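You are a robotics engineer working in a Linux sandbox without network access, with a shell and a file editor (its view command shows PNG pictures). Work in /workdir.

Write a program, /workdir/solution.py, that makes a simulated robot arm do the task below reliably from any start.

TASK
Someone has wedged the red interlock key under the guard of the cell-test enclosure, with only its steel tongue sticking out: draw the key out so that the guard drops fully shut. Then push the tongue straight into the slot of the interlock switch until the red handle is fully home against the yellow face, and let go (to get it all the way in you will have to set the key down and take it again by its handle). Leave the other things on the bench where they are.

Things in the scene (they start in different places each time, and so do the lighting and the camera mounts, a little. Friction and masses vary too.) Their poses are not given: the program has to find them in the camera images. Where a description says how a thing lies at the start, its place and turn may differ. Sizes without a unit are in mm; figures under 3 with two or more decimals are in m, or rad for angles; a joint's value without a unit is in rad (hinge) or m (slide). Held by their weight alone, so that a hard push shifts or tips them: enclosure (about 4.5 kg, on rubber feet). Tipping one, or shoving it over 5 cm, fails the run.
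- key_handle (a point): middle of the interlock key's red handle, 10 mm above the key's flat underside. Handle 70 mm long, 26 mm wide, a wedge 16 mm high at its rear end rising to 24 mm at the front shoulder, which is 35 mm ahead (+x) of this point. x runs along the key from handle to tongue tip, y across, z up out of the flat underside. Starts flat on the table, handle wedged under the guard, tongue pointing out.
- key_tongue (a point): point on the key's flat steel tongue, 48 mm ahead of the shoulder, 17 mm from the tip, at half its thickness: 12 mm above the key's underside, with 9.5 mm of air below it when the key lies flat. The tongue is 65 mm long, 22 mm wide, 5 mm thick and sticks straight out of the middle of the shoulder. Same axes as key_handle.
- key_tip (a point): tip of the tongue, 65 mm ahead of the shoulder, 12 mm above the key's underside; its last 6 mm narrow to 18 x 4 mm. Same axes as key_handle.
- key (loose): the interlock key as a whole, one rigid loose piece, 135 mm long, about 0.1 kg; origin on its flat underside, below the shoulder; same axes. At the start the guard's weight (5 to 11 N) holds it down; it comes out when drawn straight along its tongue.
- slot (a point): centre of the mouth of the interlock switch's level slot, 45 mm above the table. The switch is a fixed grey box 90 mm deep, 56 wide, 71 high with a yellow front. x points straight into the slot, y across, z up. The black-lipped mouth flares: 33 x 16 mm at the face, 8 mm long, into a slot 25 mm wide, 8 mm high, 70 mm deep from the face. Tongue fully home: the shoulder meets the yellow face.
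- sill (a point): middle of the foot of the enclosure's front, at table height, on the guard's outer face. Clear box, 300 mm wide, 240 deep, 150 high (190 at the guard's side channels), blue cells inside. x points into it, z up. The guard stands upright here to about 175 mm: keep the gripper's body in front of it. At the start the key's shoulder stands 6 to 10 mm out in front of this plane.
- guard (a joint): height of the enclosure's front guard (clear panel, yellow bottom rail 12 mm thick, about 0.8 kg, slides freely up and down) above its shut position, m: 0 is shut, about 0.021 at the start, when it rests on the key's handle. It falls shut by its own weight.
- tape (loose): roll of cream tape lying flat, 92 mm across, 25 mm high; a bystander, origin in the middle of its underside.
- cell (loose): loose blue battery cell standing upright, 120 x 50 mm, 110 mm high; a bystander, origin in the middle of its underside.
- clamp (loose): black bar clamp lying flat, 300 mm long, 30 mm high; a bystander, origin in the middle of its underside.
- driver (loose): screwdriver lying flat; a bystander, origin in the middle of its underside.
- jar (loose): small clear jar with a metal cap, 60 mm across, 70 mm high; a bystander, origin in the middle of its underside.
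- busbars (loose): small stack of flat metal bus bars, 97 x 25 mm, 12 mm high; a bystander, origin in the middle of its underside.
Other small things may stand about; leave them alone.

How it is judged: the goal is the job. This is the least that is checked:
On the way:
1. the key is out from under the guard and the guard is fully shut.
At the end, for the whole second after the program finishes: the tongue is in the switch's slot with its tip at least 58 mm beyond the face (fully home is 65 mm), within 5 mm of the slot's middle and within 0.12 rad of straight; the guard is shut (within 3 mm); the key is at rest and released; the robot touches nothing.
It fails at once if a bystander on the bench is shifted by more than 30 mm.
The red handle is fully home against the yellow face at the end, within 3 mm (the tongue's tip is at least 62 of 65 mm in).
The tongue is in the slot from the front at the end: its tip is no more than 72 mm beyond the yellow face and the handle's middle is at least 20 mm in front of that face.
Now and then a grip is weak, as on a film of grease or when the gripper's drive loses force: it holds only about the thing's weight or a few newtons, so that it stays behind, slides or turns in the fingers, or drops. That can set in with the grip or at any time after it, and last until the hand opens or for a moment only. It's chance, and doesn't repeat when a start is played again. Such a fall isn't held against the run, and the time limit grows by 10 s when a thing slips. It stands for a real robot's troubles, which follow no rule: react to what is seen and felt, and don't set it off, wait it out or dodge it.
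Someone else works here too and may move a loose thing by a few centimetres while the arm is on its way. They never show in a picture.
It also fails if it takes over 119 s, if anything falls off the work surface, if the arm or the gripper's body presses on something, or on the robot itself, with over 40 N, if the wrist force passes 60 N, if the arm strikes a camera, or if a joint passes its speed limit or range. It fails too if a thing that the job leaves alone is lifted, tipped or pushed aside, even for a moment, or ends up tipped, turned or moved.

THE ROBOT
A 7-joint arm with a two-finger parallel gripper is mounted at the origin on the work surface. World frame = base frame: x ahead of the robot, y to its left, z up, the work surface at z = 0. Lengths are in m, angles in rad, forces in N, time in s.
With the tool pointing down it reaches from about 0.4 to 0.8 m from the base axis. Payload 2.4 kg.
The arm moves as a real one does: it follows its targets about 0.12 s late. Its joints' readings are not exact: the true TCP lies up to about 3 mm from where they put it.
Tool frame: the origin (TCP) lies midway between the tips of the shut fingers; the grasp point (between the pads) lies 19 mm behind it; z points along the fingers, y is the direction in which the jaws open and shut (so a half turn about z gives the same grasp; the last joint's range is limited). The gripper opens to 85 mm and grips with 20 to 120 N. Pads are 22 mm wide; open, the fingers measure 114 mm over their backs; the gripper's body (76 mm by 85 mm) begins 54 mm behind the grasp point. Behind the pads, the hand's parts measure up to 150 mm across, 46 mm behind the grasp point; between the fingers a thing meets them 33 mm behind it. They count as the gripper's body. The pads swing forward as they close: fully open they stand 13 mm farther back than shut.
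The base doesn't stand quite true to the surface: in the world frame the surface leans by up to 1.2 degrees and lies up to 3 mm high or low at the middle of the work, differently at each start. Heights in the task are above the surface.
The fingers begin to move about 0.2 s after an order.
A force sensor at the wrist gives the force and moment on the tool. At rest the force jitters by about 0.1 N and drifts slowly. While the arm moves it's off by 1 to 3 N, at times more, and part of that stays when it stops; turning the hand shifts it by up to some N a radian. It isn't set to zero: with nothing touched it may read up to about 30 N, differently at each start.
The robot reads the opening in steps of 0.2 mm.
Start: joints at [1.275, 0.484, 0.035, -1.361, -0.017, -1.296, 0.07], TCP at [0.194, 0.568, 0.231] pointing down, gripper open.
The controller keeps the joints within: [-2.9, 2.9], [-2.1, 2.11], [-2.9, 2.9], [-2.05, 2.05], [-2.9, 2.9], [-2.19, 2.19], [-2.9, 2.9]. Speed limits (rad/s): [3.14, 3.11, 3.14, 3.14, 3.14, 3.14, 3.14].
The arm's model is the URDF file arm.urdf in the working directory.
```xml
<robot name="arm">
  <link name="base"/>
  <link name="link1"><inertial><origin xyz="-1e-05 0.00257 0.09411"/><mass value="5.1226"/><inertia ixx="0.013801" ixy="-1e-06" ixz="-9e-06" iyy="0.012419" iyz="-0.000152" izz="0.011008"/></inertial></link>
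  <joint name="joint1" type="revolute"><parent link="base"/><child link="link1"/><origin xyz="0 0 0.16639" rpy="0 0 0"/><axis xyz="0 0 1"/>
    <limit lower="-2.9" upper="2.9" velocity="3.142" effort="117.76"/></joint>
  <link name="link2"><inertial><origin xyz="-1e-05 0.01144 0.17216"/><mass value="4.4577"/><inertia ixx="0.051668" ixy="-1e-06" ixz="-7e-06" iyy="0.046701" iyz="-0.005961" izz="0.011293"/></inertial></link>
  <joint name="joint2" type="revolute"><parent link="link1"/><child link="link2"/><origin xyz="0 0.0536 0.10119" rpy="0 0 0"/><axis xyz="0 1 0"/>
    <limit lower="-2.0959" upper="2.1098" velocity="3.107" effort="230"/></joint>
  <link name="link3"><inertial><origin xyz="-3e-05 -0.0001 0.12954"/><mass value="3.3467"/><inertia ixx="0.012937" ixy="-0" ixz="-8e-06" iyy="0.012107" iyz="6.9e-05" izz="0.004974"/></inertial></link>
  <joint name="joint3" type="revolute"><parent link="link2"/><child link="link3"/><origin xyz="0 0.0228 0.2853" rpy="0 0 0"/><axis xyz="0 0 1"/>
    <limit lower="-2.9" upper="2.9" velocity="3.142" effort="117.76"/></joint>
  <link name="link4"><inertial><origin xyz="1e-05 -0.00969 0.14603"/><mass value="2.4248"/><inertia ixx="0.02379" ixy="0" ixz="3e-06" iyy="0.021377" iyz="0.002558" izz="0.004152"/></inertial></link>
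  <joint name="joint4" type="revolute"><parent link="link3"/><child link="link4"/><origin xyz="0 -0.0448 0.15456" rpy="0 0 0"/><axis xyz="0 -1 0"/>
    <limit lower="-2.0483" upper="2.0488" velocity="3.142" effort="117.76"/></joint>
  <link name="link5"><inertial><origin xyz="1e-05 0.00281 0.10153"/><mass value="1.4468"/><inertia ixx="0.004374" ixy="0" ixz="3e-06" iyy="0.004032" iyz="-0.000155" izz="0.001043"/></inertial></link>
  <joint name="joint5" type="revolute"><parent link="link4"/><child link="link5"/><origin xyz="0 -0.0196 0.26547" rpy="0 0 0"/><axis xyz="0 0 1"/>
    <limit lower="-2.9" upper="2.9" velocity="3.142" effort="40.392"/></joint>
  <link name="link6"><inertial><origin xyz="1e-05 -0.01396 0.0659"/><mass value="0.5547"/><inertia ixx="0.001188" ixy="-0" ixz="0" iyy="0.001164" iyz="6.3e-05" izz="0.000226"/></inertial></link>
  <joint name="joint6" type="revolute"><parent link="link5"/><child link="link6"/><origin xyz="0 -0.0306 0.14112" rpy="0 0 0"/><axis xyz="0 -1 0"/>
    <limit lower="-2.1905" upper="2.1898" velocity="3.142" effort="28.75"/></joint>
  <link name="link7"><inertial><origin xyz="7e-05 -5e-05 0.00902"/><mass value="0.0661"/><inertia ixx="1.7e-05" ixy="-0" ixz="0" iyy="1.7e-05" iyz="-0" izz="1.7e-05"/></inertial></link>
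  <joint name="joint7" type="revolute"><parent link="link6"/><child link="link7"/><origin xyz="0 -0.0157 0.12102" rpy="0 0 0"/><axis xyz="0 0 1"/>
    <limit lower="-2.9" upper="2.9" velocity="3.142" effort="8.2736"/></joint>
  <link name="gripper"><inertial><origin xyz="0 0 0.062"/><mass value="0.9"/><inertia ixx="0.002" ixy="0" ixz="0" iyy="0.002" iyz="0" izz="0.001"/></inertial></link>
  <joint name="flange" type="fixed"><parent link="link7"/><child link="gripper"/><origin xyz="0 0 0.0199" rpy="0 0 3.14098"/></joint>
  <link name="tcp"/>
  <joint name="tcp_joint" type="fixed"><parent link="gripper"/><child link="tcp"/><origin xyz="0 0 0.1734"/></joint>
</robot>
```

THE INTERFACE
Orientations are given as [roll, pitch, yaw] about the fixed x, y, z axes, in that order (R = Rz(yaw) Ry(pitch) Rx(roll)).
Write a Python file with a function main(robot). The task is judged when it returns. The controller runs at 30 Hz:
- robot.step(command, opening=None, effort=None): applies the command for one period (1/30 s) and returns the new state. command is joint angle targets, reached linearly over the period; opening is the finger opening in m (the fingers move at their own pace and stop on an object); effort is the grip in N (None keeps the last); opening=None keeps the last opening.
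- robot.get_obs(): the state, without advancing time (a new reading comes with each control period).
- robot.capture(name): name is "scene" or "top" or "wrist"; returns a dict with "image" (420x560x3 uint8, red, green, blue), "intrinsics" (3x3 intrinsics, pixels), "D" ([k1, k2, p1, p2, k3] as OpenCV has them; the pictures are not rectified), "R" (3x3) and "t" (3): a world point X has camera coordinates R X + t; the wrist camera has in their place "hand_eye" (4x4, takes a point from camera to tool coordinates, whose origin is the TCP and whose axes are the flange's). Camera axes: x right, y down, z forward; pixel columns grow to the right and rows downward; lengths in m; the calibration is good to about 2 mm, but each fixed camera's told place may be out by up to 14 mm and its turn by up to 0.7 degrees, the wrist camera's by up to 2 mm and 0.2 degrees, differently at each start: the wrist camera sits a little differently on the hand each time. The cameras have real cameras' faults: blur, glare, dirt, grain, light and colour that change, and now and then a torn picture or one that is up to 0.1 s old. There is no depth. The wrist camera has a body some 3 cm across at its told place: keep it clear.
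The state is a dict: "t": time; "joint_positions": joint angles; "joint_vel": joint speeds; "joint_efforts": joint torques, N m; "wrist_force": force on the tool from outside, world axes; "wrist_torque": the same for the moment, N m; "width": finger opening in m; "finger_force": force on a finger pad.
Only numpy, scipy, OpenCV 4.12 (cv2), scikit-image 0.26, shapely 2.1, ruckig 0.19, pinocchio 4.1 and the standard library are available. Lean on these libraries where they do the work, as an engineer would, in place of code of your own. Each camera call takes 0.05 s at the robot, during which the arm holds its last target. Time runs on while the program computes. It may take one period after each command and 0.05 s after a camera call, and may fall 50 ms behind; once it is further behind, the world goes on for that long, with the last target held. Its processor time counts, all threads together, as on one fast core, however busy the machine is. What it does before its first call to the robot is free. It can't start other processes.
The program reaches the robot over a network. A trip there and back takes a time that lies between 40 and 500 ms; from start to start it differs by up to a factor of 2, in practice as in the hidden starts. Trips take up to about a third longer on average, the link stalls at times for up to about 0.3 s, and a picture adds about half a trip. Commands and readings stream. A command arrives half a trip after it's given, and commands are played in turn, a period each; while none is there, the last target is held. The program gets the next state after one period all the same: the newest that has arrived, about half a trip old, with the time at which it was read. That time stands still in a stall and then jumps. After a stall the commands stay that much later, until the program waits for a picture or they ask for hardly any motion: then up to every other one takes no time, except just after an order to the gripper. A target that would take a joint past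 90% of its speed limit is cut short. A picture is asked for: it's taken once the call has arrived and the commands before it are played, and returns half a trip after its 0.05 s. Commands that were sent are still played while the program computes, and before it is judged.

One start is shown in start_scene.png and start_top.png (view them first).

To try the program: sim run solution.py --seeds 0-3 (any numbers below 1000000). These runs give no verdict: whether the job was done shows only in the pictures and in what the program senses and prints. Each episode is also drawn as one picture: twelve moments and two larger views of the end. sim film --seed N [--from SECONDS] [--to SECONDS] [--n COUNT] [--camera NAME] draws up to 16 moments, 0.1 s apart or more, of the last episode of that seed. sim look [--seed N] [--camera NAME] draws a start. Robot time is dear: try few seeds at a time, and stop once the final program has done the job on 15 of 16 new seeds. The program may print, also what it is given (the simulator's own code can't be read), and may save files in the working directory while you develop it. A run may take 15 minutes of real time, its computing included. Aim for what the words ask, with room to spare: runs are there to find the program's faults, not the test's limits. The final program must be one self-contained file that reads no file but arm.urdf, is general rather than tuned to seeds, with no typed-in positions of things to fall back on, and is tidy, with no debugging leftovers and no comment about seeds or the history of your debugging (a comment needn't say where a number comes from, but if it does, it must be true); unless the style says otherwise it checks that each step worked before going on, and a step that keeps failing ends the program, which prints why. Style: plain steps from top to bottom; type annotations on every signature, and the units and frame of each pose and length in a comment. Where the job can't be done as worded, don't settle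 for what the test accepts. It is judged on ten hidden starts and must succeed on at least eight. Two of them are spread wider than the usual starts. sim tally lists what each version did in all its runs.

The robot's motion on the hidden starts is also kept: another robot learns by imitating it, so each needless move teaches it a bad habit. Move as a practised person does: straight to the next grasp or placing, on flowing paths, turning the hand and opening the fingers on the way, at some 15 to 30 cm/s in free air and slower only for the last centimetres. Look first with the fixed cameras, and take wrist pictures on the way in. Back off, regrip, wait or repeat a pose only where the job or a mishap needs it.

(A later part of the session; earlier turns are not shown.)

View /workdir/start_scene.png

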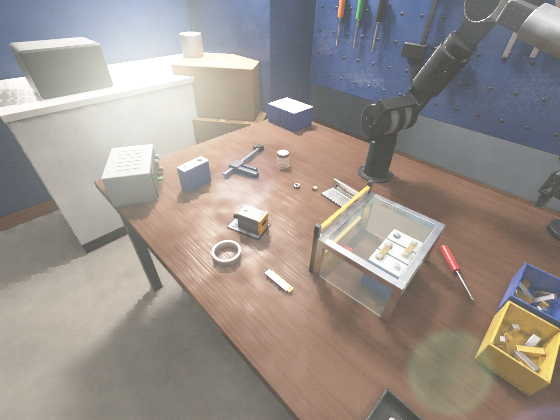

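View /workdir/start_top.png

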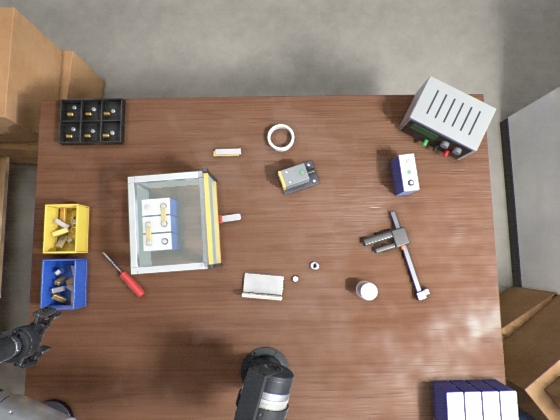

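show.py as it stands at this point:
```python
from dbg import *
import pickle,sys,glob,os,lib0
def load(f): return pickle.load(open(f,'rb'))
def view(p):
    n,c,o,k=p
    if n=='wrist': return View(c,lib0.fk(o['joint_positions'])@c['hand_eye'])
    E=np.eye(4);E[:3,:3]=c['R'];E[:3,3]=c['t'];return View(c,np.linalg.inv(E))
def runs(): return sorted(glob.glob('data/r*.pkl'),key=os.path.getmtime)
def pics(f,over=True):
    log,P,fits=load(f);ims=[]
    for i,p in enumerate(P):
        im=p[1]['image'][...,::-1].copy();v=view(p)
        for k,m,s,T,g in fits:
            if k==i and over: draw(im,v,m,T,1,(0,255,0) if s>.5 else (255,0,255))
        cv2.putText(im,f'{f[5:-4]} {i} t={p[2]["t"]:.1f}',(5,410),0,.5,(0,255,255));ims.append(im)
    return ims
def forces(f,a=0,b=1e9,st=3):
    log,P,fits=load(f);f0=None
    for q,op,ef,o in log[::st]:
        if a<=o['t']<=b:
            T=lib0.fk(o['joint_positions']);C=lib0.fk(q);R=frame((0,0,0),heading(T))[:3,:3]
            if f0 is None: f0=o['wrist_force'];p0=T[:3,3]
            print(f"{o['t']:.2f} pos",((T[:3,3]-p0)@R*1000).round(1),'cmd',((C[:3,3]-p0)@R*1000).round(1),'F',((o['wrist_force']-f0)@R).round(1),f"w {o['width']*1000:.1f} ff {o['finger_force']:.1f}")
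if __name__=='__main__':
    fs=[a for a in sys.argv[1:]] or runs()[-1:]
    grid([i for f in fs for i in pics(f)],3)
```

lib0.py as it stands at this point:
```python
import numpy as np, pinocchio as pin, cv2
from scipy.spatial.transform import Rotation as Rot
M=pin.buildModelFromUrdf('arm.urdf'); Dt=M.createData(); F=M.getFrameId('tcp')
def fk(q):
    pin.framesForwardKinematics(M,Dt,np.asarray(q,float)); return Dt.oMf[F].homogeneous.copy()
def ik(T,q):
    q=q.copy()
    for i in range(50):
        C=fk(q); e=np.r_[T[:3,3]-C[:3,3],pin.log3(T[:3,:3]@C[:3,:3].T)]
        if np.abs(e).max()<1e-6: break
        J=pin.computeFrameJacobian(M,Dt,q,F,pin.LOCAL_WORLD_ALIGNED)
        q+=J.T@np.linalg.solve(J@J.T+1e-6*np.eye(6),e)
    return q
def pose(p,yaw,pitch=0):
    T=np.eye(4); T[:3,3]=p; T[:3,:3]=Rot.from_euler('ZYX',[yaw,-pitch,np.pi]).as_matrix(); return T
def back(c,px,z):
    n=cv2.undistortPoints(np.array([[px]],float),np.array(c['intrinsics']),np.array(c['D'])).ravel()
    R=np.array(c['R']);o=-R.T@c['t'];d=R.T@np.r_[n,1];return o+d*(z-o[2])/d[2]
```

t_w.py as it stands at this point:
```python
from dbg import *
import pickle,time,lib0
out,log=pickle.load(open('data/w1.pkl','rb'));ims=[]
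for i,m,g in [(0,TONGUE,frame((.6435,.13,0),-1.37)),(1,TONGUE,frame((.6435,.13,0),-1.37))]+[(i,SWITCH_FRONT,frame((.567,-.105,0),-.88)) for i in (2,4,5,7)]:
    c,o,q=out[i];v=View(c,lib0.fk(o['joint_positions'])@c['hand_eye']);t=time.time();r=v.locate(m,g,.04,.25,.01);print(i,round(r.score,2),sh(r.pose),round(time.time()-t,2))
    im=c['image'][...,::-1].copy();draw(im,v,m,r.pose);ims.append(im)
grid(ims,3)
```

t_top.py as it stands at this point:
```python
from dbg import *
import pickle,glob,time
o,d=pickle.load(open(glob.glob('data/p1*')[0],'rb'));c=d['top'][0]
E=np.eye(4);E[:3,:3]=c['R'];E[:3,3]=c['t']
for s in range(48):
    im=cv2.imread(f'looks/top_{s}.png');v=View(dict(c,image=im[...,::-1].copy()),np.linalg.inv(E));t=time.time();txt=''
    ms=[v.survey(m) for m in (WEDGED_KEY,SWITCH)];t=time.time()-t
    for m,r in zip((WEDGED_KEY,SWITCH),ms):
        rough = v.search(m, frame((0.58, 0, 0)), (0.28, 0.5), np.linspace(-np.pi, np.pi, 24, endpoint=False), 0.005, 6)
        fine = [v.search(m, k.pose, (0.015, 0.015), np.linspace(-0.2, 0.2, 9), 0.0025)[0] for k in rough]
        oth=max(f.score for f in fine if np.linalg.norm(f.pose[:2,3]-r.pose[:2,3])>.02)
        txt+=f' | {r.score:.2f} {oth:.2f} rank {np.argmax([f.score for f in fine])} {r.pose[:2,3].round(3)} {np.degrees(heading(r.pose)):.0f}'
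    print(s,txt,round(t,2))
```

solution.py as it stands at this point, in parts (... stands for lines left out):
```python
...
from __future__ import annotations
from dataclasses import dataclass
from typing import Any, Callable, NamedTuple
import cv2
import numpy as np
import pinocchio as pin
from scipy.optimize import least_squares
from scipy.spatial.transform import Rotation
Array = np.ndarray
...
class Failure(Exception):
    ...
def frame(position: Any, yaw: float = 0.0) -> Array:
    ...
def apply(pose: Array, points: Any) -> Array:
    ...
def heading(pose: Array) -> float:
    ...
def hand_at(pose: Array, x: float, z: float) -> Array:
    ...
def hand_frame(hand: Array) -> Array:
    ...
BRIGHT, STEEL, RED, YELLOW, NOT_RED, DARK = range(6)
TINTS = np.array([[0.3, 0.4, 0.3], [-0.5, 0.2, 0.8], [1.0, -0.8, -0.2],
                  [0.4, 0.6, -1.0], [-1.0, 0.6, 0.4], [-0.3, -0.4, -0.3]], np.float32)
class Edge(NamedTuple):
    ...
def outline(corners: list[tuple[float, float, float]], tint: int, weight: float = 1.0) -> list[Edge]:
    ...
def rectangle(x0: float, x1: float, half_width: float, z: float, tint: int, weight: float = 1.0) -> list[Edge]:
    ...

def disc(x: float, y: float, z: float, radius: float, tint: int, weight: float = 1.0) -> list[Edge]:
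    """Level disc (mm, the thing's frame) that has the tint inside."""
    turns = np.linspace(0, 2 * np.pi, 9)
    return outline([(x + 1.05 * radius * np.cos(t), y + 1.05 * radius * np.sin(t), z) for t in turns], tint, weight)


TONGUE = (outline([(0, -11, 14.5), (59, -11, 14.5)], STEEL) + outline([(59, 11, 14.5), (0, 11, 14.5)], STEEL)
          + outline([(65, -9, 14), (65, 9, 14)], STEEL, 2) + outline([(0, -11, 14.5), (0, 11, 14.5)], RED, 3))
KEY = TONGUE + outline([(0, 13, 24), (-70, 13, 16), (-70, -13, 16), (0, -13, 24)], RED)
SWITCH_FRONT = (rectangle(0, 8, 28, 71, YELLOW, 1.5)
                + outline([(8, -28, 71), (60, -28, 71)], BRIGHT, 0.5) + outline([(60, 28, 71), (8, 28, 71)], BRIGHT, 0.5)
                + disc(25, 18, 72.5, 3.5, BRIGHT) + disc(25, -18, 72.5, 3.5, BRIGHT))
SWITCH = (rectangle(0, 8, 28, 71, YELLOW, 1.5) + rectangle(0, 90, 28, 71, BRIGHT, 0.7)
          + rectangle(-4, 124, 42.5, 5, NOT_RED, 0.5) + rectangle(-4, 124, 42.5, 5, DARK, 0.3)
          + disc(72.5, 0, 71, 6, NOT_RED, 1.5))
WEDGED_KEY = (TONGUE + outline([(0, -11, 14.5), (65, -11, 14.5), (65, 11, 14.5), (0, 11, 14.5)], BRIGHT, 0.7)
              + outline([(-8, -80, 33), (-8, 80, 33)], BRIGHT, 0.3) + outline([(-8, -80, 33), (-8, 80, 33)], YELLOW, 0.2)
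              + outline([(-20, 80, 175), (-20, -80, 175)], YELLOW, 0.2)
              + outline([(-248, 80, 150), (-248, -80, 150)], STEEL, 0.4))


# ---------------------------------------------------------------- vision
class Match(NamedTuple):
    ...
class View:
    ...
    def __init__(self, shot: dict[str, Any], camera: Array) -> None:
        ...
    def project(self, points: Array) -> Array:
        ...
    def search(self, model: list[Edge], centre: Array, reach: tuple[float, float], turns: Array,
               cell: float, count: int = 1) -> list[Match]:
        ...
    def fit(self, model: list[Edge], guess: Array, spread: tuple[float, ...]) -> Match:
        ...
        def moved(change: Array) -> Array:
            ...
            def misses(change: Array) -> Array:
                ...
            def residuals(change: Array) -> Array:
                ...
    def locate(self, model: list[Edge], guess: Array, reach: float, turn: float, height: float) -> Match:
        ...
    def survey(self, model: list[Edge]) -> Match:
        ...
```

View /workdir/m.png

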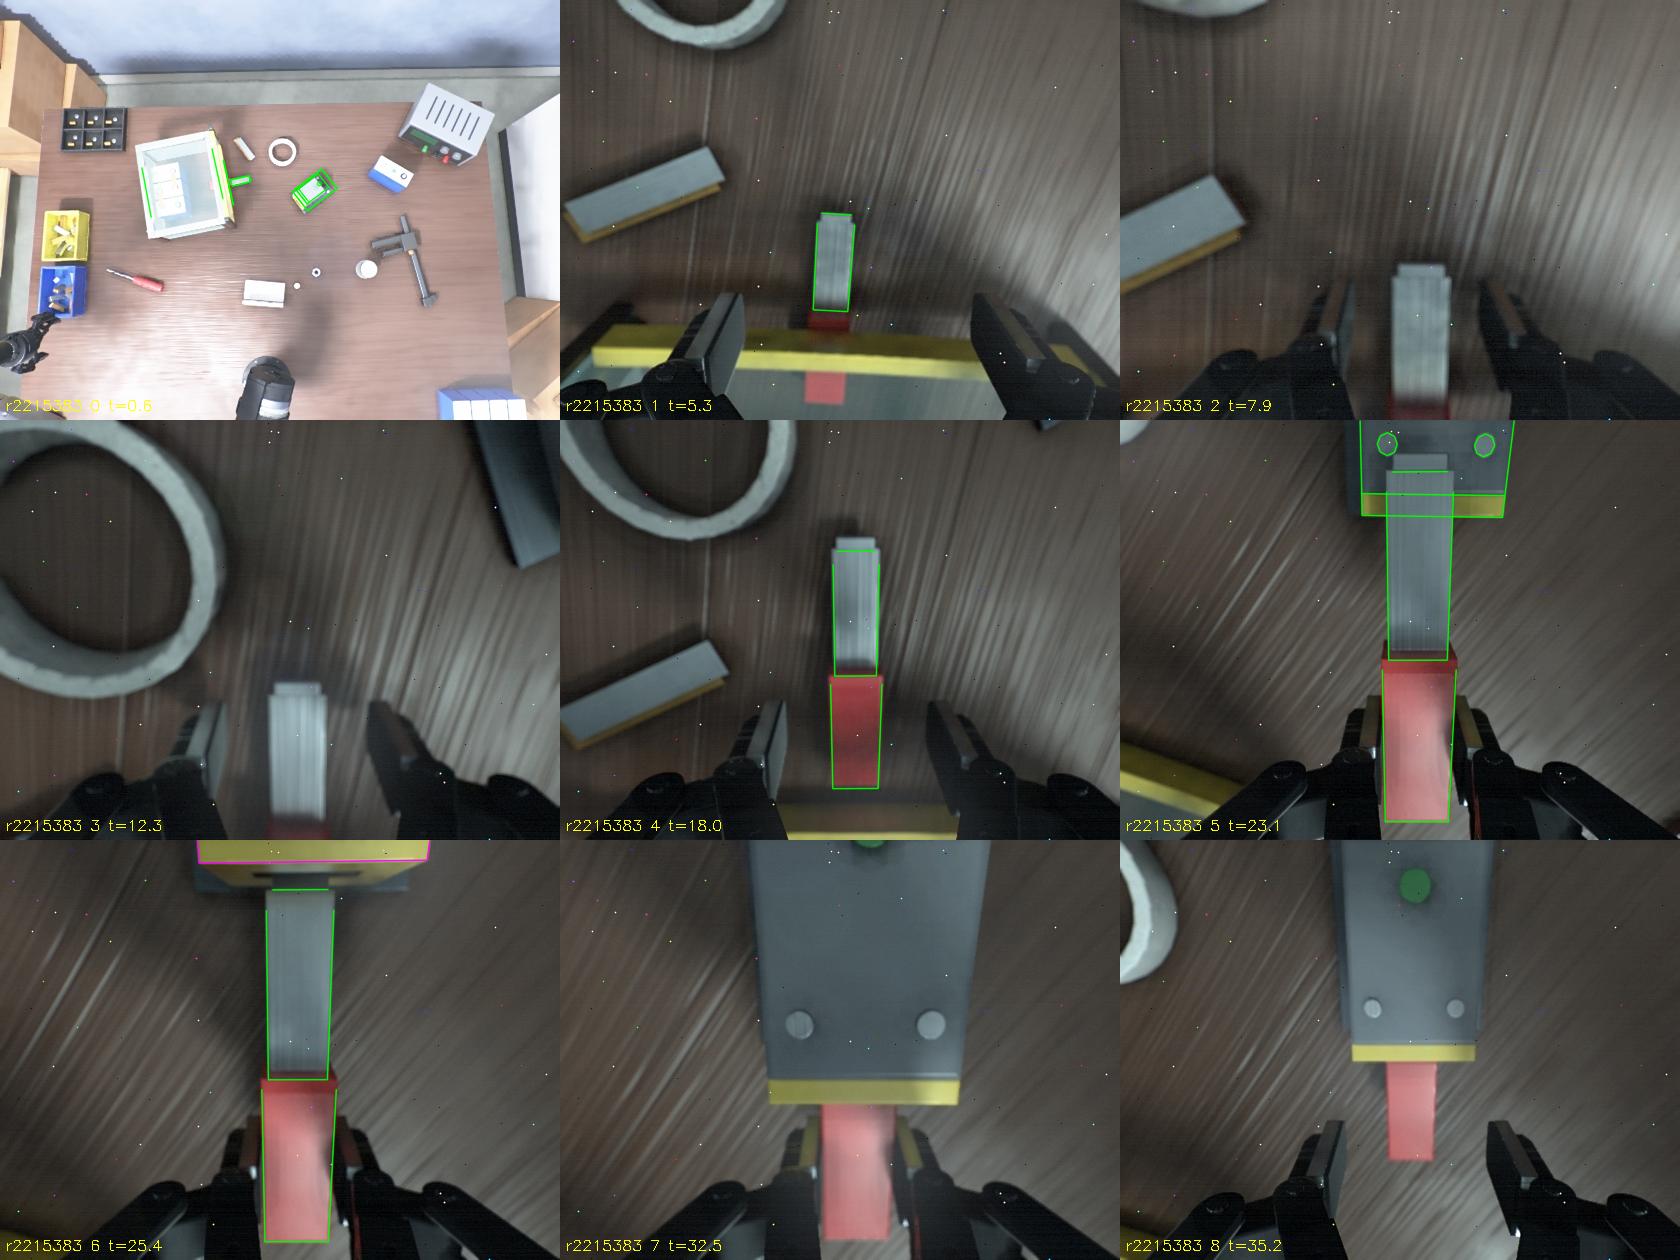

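```bash
cd /workdir; python -c "
from show import *
log,P,fits=load(runs()[-1])
def crop(i,x,y,w=130,h=330):
    im=cv2.medianBlur(P[i][1]['image'][...,::-1].copy(),3)[y:y+h,x:x+w]
    return cv2.resize(((im/255.)**.7*255).astype(np.uint8),None,fx=3.5,fy=3.5,interpolation=cv2.INTER_CUBIC)
cv2.imwrite('m.png',np.hstack([crop(1,210,90),crop(4,230,90),crop(5,230,10),crop(6,230,90)]))"
```

View /workdir/m.png

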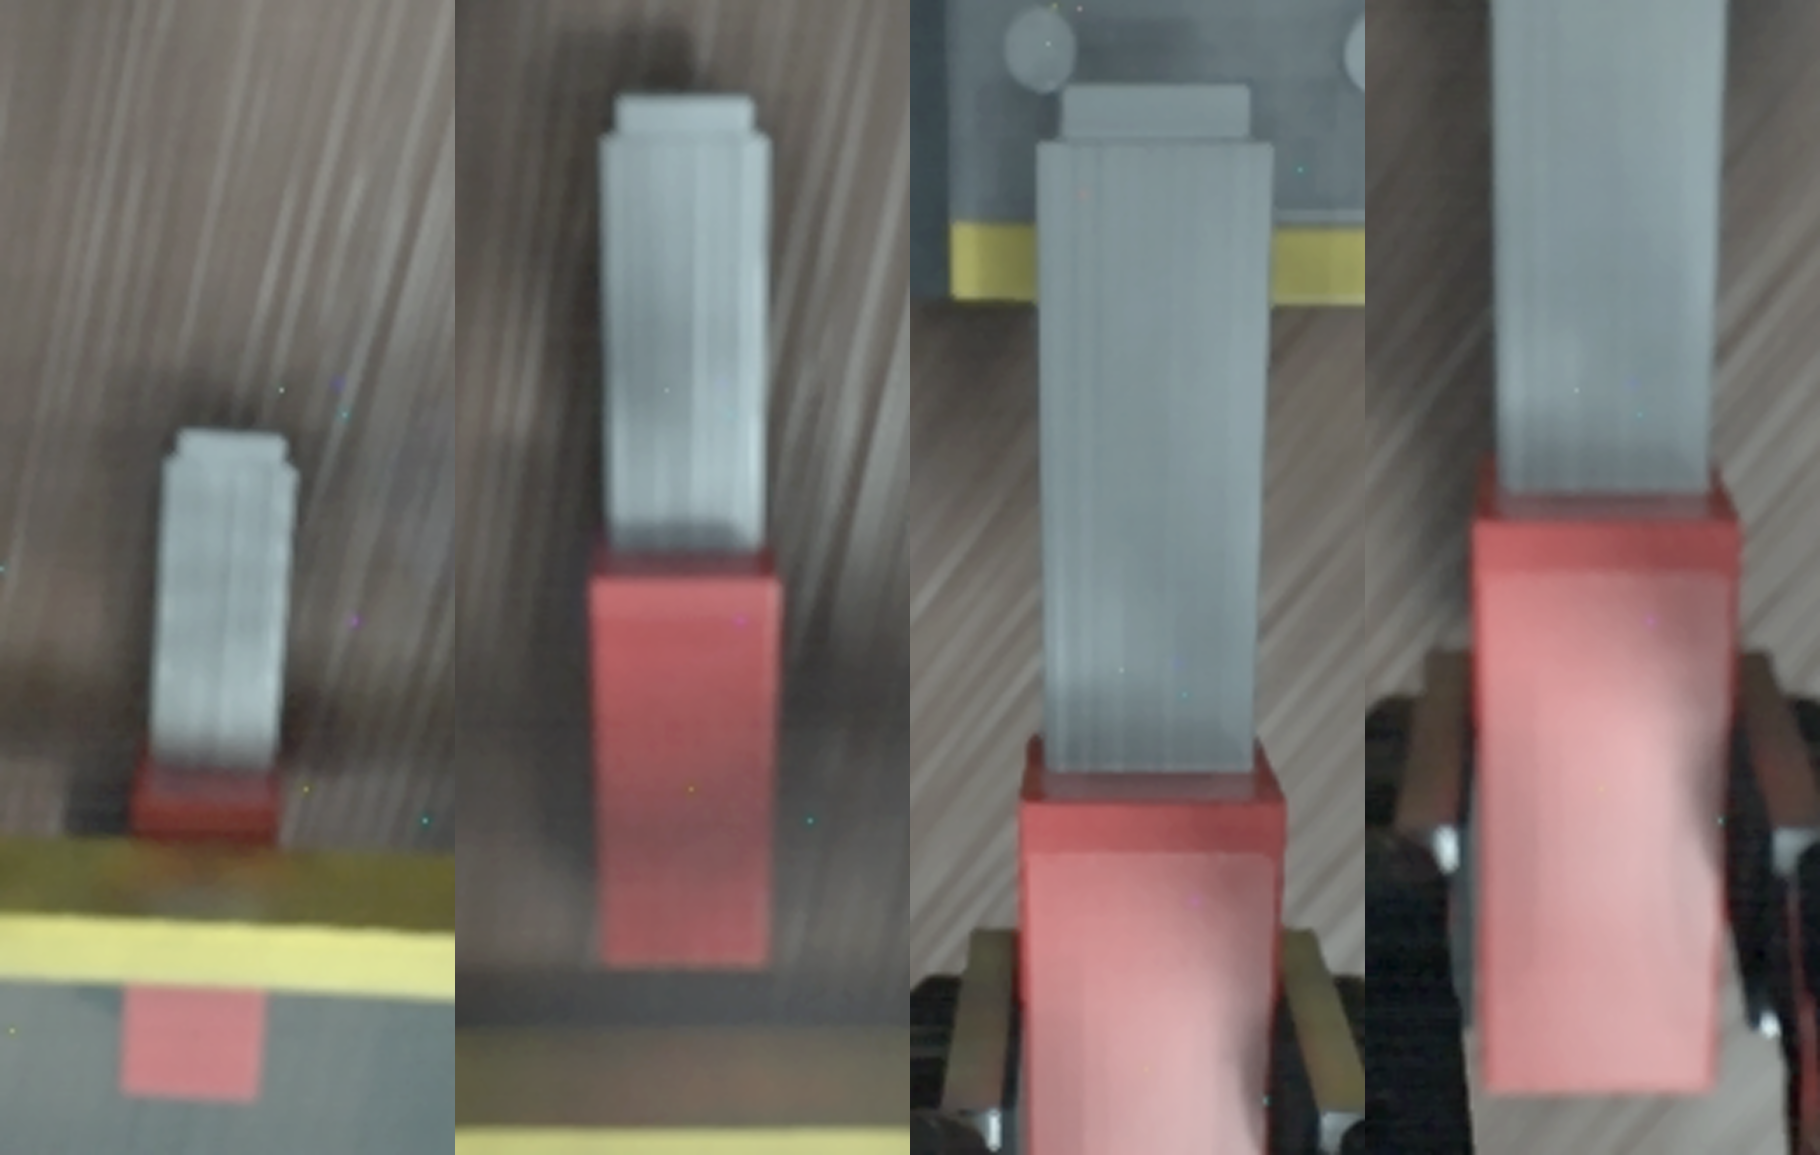

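```bash
cd /workdir; python - <<'E'
s=open('part_vision.py').read()
a=s.index('TONGUE = ');b=s.index('SWITCH_FRONT =')
s=s[:a]+'''TONGUE = (outline([(0, -11, 14.5), (59, -11, 14.5)], STEEL) + outline([(59, 11, 14.5), (0, 11, 14.5)], STEEL)
          + outline([(59, -9, 14), (65, -9, 14), (65, 9, 14), (59, 9, 14)], STEEL, 2)
          + outline([(0, 11, 14.5), (0, -11, 14.5)], STEEL))
HANDLE = (outline([(0, 13, 24), (-70, 13, 16)], RED) + outline([(-70, -13, 16), (0, -13, 24)], RED)
          + outline([(-70, 13, 16), (-70, -13, 16)], RED, 2) + outline([(0, -13, 24), (0, 13, 24)], RED, 2))
KEY = TONGUE + HANDLE
'''+s[b:]
s=s.replace("WEDGED_KEY = (TONGUE + outline([(0, -11, 14.5), (65, -11, 14.5), (65, 11, 14.5), (0, 11, 14.5)], BRIGHT, 0.7)","WEDGED_KEY = (rectangle(0, 64, 11, 14.5, STEEL, 1.5) + outline([(0, -11, 14.5), (0, 11, 14.5)], RED, 3)")
open('part_vision.py','w').write(s)
E
cat part_vision.py part_arm.py > solution.py; cat > t2.py <<'E'
from show import *
log,P,fits=load(runs()[-1])
import lib0
o,_=pickle.load(open('data/w1.pkl','rb'))
for i in (0,1):
    v=view(('wrist',o[i][0],o[i][1],0));r=v.locate(KEY,frame((.6435,.13,0),-1.37),.04,.2,.01);print('w',i,r.score,sh(r.pose))
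for k,m,s,T,g in fits:
    if len(m) in(4,7):
        v=view(P[k])
        if k<5: r=v.locate(KEY,frame((*T[:2,3],0),heading(T)),.03,.2,.01)
        else:
            r=v.fit(KEY,g@frame((.004,0,.005)),(.005,.002,.005,.003,.05,.02));H=lib0.fk(P[k][2]['joint_positions']);print('   ',sh(np.linalg.inv(frame(H[:3,3],heading(H)))@r.pose))
        print(k,r.score,sh(r.pose))
class R:
    def get_obs(s): return {'joint_positions':np.array([1.275, 0.484, 0.035, -1.361, -0.017, -1.296, 0.07])}
a=Arm(R())
for z in (0.005,.037,.09,.2):
    ok=[]
    for r in np.arange(.25,.95,.005):
        try: a.solve(np.array([r,0,z,0]),np.array([0,.7,0,-1.5,0,-.9,0]));ok.append(r)
        except Exception: pass
    print(z,min(ok),max(ok))
import glob
o,d=pickle.load(open(glob.glob('data/p1*')[0],'rb'));c=d['top'][0];ims=[]
for s in (9,18,0,33,45,37):
    im=cv2.imread(f'looks/top_{s}.png');v=view(('top',dict(c,image=im[...,::-1].copy()),0,0));big=cv2.resize(im,None,fx=3,fy=3)
    m=SWITCH;rough = v.search(m, frame((0.58, 0, 0)), (0.28, 0.5), np.linspace(-np.pi, np.pi, 24, endpoint=False), 0.005, 3)
    for k in rough:
        f=v.search(m, k.pose, (0.015, 0.015), np.linspace(-0.2, 0.2, 9), 0.0025)[0];draw(big,v,m,f.pose,3);print(s,round(f.score,2),sh(f.pose))
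    ims.append(big[330:900,450:1350])
grid(ims,2)
E
python t2.py
```

View /workdir/m.png

```text
w 0 0.8642533936651584 [663.2 114.3  -2.7] [-1.428  0.004 -0.   ]
w 1 0.6380090497737556 [662.9 114.3  -3.4] [-1.428e+00 -0.000e+00 -1.000e-03]
1 0.832579185520362 [662.9 114.6  -3.1] [-1.428  0.003 -0.   ]
4 0.995475113122172 [674.8  30.3  -3.9] [-1.416e+00  5.000e-03 -1.000e-03]
    [25.3  0.9 -7.7] [ 0.001  0.05  -0.001]
5 0.8144796380090498 [555.5 -70.4  82.4] [-0.934  0.05  -0.001]
    [25.9  0.9 -6.9] [ 0.     0.046 -0.001]
6 0.8235294117647058 [541.6 -58.1  28.6] [-0.956  0.046 -0.001]
0.005 0.4450000000000002 0.8450000000000005
0.037 0.44000000000000017 0.8400000000000005
0.09 0.42500000000000016 0.8350000000000005
0.2 0.3700000000000001 0.8100000000000005
9 0.41 [ 513.7 -245.2    0. ] [-1.259  0.     0.   ]
9 0.33 [ 543.2 -343.1    0. ] [1.833 0.    0.   ]
9 0.24 [ 408.2 -328.1    0. ] [-1.309  0.     0.   ]
18 0.46 [ 445.6 -172.6    0. ] [-0.362  0.     0.   ]
18 0.41 [ 605.2 -403.7    0. ] [-0.262  0.     0.   ]
18 0.44 [ 529.4 -202.4    0. ] [2.78 0.   0.  ]
0 0.53 [ 609.8 -276.3    0. ] [-0.412  0.     0.   ]
0 0.41 [415.  312.5   0. ] [1.471 0.    0.   ]
0 0.41 [666.8 301.9   0. ] [1.359 0.    0.   ]
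33 0.56 [ 638.7 -319.2    0. ] [-1.159  0.     0.   ]
33 0.36 [470.  232.5   0. ] [1.421 0.    0.   ]
33 0.39 [726.8 236.9   0. ] [1.309 0.    0.   ]
45 0.57 [ 615.3 -153.1    0. ] [-0.474  0.     0.   ]
45 0.35 [ 695.2 -455.3    0. ] [-3.03  0.    0.  ]
45 0.38 [ 564.5 -473.9    0. ] [0.212 0.    0.   ]
37 0.57 [ 641.8 -161.8    0. ] [-1.047  0.     0.   ]
37 0.39 [ 655. -150.    0.] [-1.421  0.     0.   ]
37 0.36 [ 741.1 -439.5    0. ] [-2.83  0.    0.  ]
```

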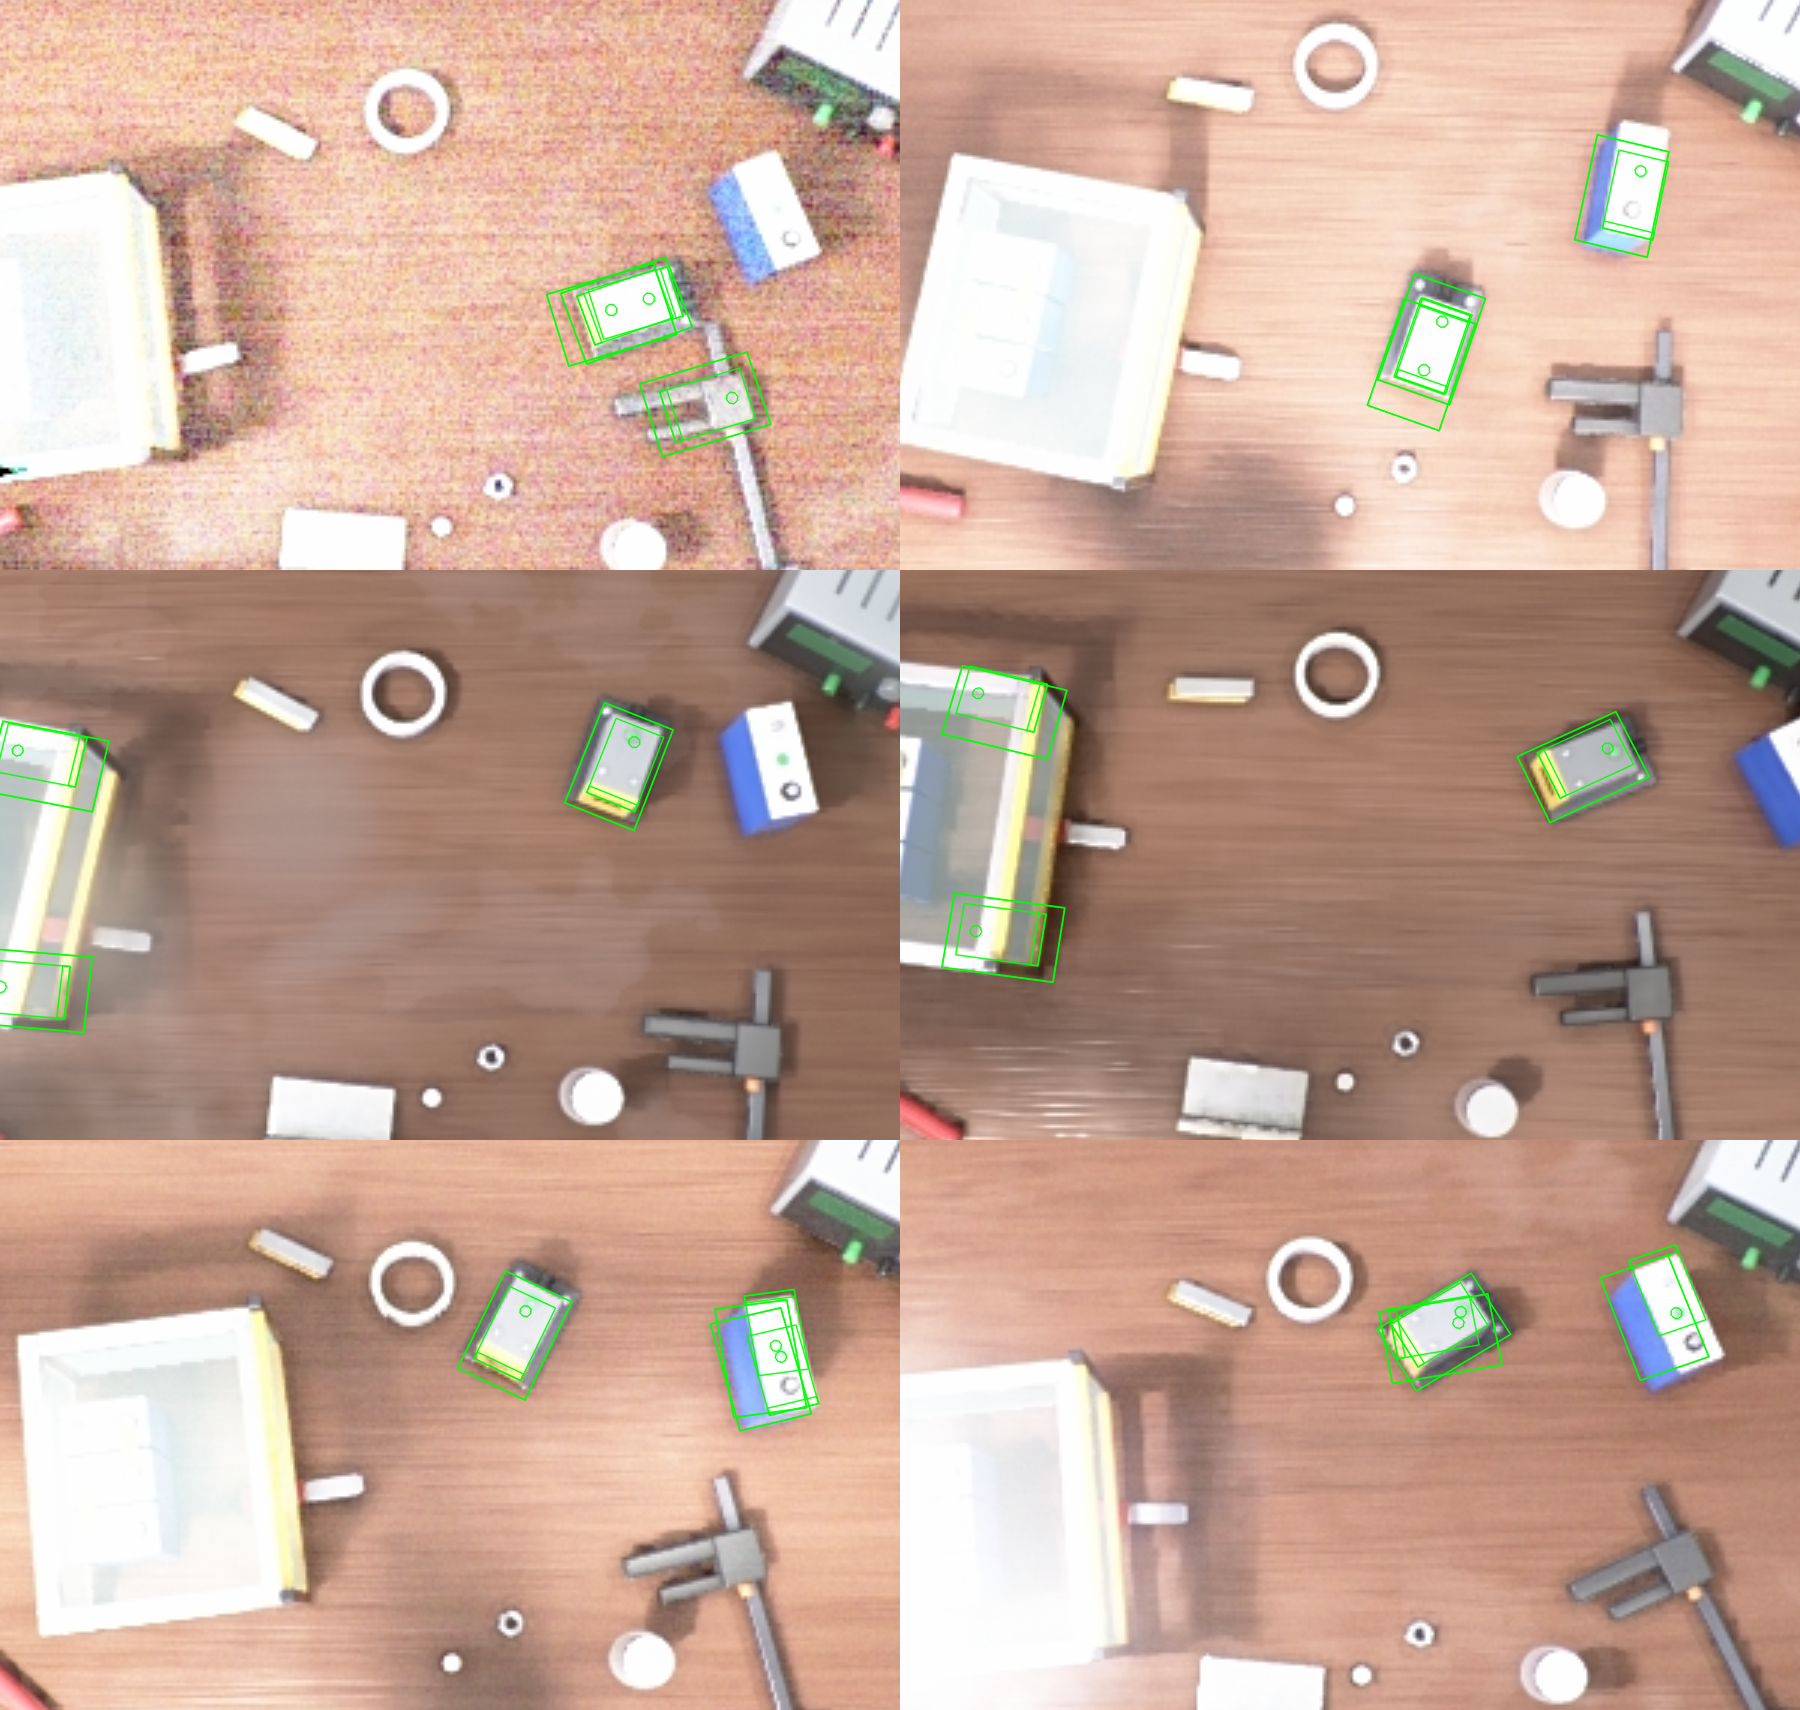

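```bash
cd /workdir; cat > t3.py <<'E'
from solution import *
import solution
class R:
    def get_obs(s): return {'joint_positions':np.array([1.275, 0.484, 0.035, -1.361, -0.017, -1.296, 0.07])}
a=Arm(R())
def solve(hand,j,q3):
    goal = hand_frame(hand) @ np.diag([1.0, -1.0, -1.0, 1.0]);j=j.copy()
    for _ in range(30):
        tool=a.tool_pose(j);e=np.r_[goal[:3, 3] - tool[:3, 3], pin.log3(goal[:3, :3] @ tool[:3, :3].T), q3 - j[2]]
        J=pin.computeFrameJacobian(a.model,a.data,j,a.tcp,pin.LOCAL_WORLD_ALIGNED);j+=np.linalg.solve(np.vstack([J,np.eye(7)[2]]),e)
    return j
for z in (.005,.037):
  for sg in (1,-1):
    j=np.array([0,.7,0,-1.5,0,-.9,0.]);r=.5
    for q3 in sg*np.arange(0,2.3,.05):
        for k in range(4):
            j=solve(np.array([r,0,z,0]),j,q3);r+=(-2.04-j[3])*.3
        if round(abs(q3)*20)%4==0:
            a.tool_pose(j);print(z,round(q3,2),round(r,3),j.round(2),'elbow',a.data.oMi[4].translation.round(2),'wrist',a.data.oMi[6].translation.round(2))
E
python t3.py
```

```text
0.005 0.0 0.442 [ 0.08  0.5   0.   -2.04  0.   -0.6   0.08] elbow [0.21 0.05 0.65] wrist [0.44 0.02 0.32]
0.005 0.2 0.461 [-0.09  0.49  0.2  -2.04 -0.16 -0.62  0.22] elbow [0.22 0.01 0.65] wrist [0.46 0.02 0.32]
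0.005 0.4 0.48 [-0.25  0.5   0.4  -2.04 -0.31 -0.66  0.35] elbow [ 0.23 -0.02  0.64] wrist [0.47 0.01 0.32]
0.005 0.6 0.497 [-0.41  0.53  0.6  -2.04 -0.46 -0.7   0.48] elbow [ 0.24 -0.06  0.63] wrist [0.49 0.01 0.32]
0.005 0.8 0.512 [-0.56  0.58  0.8  -2.04 -0.6  -0.77  0.6 ] elbow [ 0.25 -0.1   0.62] wrist [0.5  0.01 0.32]
0.005 1.0 0.525 [-0.7   0.65  1.   -2.04 -0.74 -0.86  0.72] elbow [ 0.26 -0.15  0.59] wrist [0.51 0.01 0.32]
0.005 1.2 0.536 [-0.83  0.77  1.2  -2.04 -0.88 -0.99  0.84] elbow [ 0.27 -0.21  0.56] wrist [0.52 0.01 0.32]
0.005 1.4 0.544 [-0.93  0.93  1.4  -2.04 -1.04 -1.17  0.94] elbow [ 0.28 -0.26  0.49] wrist [0.53 0.01 0.32]
0.005 1.6 0.549 [-1.    1.16  1.6  -2.04 -1.19 -1.42  1.02] elbow [ 0.29 -0.31  0.4 ] wrist [0.54 0.01 0.32]
0.005 1.8 0.55 [-1.01  1.44  1.8  -2.04 -1.35 -1.72  1.06] elbow [ 0.31 -0.33  0.28] wrist [0.54 0.01 0.32]
0.005 2.0 0.548 [-0.97  1.73  2.   -2.04 -1.52 -2.02  1.05] elbow [ 0.32 -0.3   0.16] wrist [0.53 0.01 0.32]
0.005 2.2 0.543 [-0.89  1.96  2.2  -2.04 -1.7  -2.29  0.98] elbow [ 0.33 -0.24  0.07] wrist [0.53 0.01 0.32]
0.005 -0.0 0.442 [ 0.08  0.5   0.   -2.04  0.   -0.6   0.08] elbow [0.21 0.05 0.65] wrist [0.44 0.02 0.32]
0.005 -0.2 0.423 [ 0.25  0.52 -0.2  -2.04  0.18 -0.6  -0.07] elbow [0.2  0.08 0.65] wrist [0.42 0.02 0.32]
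0.005 -0.4 0.403 [ 0.41  0.56 -0.4  -2.04  0.37 -0.61 -0.24] elbow [0.19 0.12 0.65] wrist [0.41 0.02 0.32]
0.005 -0.6 0.385 [ 0.57  0.63 -0.6  -2.04  0.59 -0.64 -0.43] elbow [0.18 0.16 0.64] wrist [0.39 0.01 0.32]
0.005 -0.8 0.369 [ 0.71  0.73 -0.8  -2.04  0.82 -0.72 -0.62] elbow [0.18 0.21 0.62] wrist [0.38 0.01 0.32]
0.005 -1.0 0.356 [ 0.82  0.89 -1.   -2.04  1.05 -0.85 -0.81] elbow [0.18 0.27 0.57] wrist [0.37 0.01 0.32]
0.005 -1.2 0.347 [ 0.9   1.1  -1.2  -2.04  1.27 -1.06 -0.97] elbow [0.19 0.33 0.5 ] wrist [0.36 0.01 0.32]
0.005 -1.4 0.343 [ 0.92  1.37 -1.4  -2.04  1.47 -1.33 -1.09] elbow [0.2  0.38 0.4 ] wrist [0.36 0.01 0.32]
0.005 -1.6 0.343 [ 0.87  1.66 -1.6  -2.04  1.64 -1.64 -1.16] elbow [0.22 0.39 0.27] wrist [0.36 0.01 0.32]
0.005 -1.8 0.347 [ 0.78  1.91 -1.8  -2.04  1.78 -1.92 -1.18] elbow [0.24 0.36 0.16] wrist [0.36 0.01 0.32]
0.005 -2.0 0.355 [ 0.65  2.1  -2.   -2.04  1.92 -2.15 -1.16] elbow [0.26 0.32 0.08] wrist [0.37 0.01 0.32]
0.005 -2.2 0.365 [ 0.51  2.23 -2.2  -2.04  2.06 -2.34 -1.11] elbow [0.27 0.27 0.03] wrist [0.38 0.01 0.32]
0.037 0.0 0.437 [ 0.08  0.43  0.   -2.04 -0.   -0.68  0.08] elbow [0.18 0.05 0.67] wrist [0.44 0.02 0.35]
0.037 0.2 0.455 [-0.09  0.42  0.2  -2.04 -0.13 -0.69  0.19] elbow [0.19 0.02 0.67] wrist [0.45 0.02 0.35]
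0.037 0.4 0.473 [-0.25  0.43  0.4  -2.04 -0.25 -0.72  0.3 ] elbow [ 0.2  -0.02  0.66] wrist [0.47 0.01 0.35]
0.037 0.6 0.489 [-0.41  0.45  0.6  -2.04 -0.37 -0.76  0.41] elbow [ 0.21 -0.05  0.65] wrist [0.48 0.01 0.35]
0.037 0.8 0.504 [-0.57  0.49  0.8  -2.04 -0.49 -0.81  0.53] elbow [ 0.22 -0.09  0.64] wrist [0.5  0.01 0.35]
0.037 1.0 0.518 [-0.71  0.56  1.   -2.04 -0.62 -0.88  0.64] elbow [ 0.24 -0.13  0.62] wrist [0.51 0.01 0.35]
0.037 1.2 0.529 [-0.84  0.66  1.2  -2.04 -0.76 -0.98  0.76] elbow [ 0.25 -0.19  0.59] wrist [0.52 0.01 0.35]
0.037 1.4 0.538 [-0.94  0.82  1.4  -2.04 -0.91 -1.14  0.88] elbow [ 0.26 -0.24  0.54] wrist [0.53 0.01 0.35]
0.037 1.6 0.544 [-1.01  1.04  1.6  -2.04 -1.08 -1.36  0.99] elbow [ 0.28 -0.3   0.45] wrist [0.53 0.01 0.35]
0.037 1.8 0.546 [-1.03  1.32  1.8  -2.04 -1.24 -1.65  1.06] elbow [ 0.3  -0.33  0.34] wrist [0.53 0.01 0.35]
0.037 2.0 0.545 [-0.99  1.6   2.   -2.04 -1.4  -1.97  1.08] elbow [ 0.32 -0.31  0.21] wrist [0.53 0.01 0.35]
0.037 2.2 0.54 [-0.9   1.85  2.2  -2.04 -1.56 -2.25  1.05] elbow [ 0.34 -0.26  0.11] wrist [0.53 0.01 0.35]
0.037 -0.0 0.437 [ 0.08  0.43  0.   -2.04 -0.   -0.68  0.08] elbow [0.18 0.05 0.67] wrist [0.44 0.02 0.35]
0.037 -0.2 0.419 [ 0.25  0.44 -0.2  -2.04  0.14 -0.67 -0.04] elbow [0.17 0.08 0.67] wrist [0.42 0.02 0.35]
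0.037 -0.4 0.401 [ 0.42  0.48 -0.4  -2.04  0.29 -0.67 -0.17] elbow [0.16 0.11 0.67] wrist [0.4  0.02 0.35]
0.037 -0.6 0.384 [ 0.58  0.54 -0.6  -2.04  0.47 -0.7  -0.32] elbow [0.15 0.15 0.66] wrist [0.39 0.01 0.35]
0.037 -0.8 0.368 [ 0.73  0.63 -0.8  -2.04  0.67 -0.75 -0.49] elbow [0.15 0.19 0.64] wrist [0.38 0.01 0.35]
0.037 -1.0 0.354 [ 0.85  0.77 -1.   -2.04  0.9  -0.85 -0.69] elbow [0.15 0.25 0.61] wrist [0.36 0.01 0.35]
0.037 -1.2 0.344 [ 0.92  0.98 -1.2  -2.04  1.13 -1.02 -0.88] elbow [0.16 0.31 0.55] wrist [0.36 0.01 0.35]
0.037 -1.4 0.339 [ 0.94  1.24 -1.4  -2.04  1.35 -1.28 -1.04] elbow [0.18 0.37 0.45] wrist [0.35 0.01 0.35]
0.037 -1.6 0.338 [ 0.89  1.54 -1.6  -2.04  1.53 -1.58 -1.15] elbow [0.21 0.39 0.33] wrist [0.35 0.01 0.35]
0.037 -1.8 0.341 [ 0.79  1.8  -1.8  -2.04  1.68 -1.87 -1.21] elbow [0.25 0.37 0.21] wrist [0.36 0.01 0.35]
0.037 -2.0 0.348 [ 0.66  2.   -2.   -2.04  1.81 -2.12 -1.22] elbow [0.27 0.33 0.12] wrist [0.36 0.01 0.35]
0.037 -2.2 0.358 [ 0.5   2.15 -2.2  -2.04  1.94 -2.33 -1.2 ] elbow [0.29 0.28 0.06] wrist [0.37 0.01 0.35]
```

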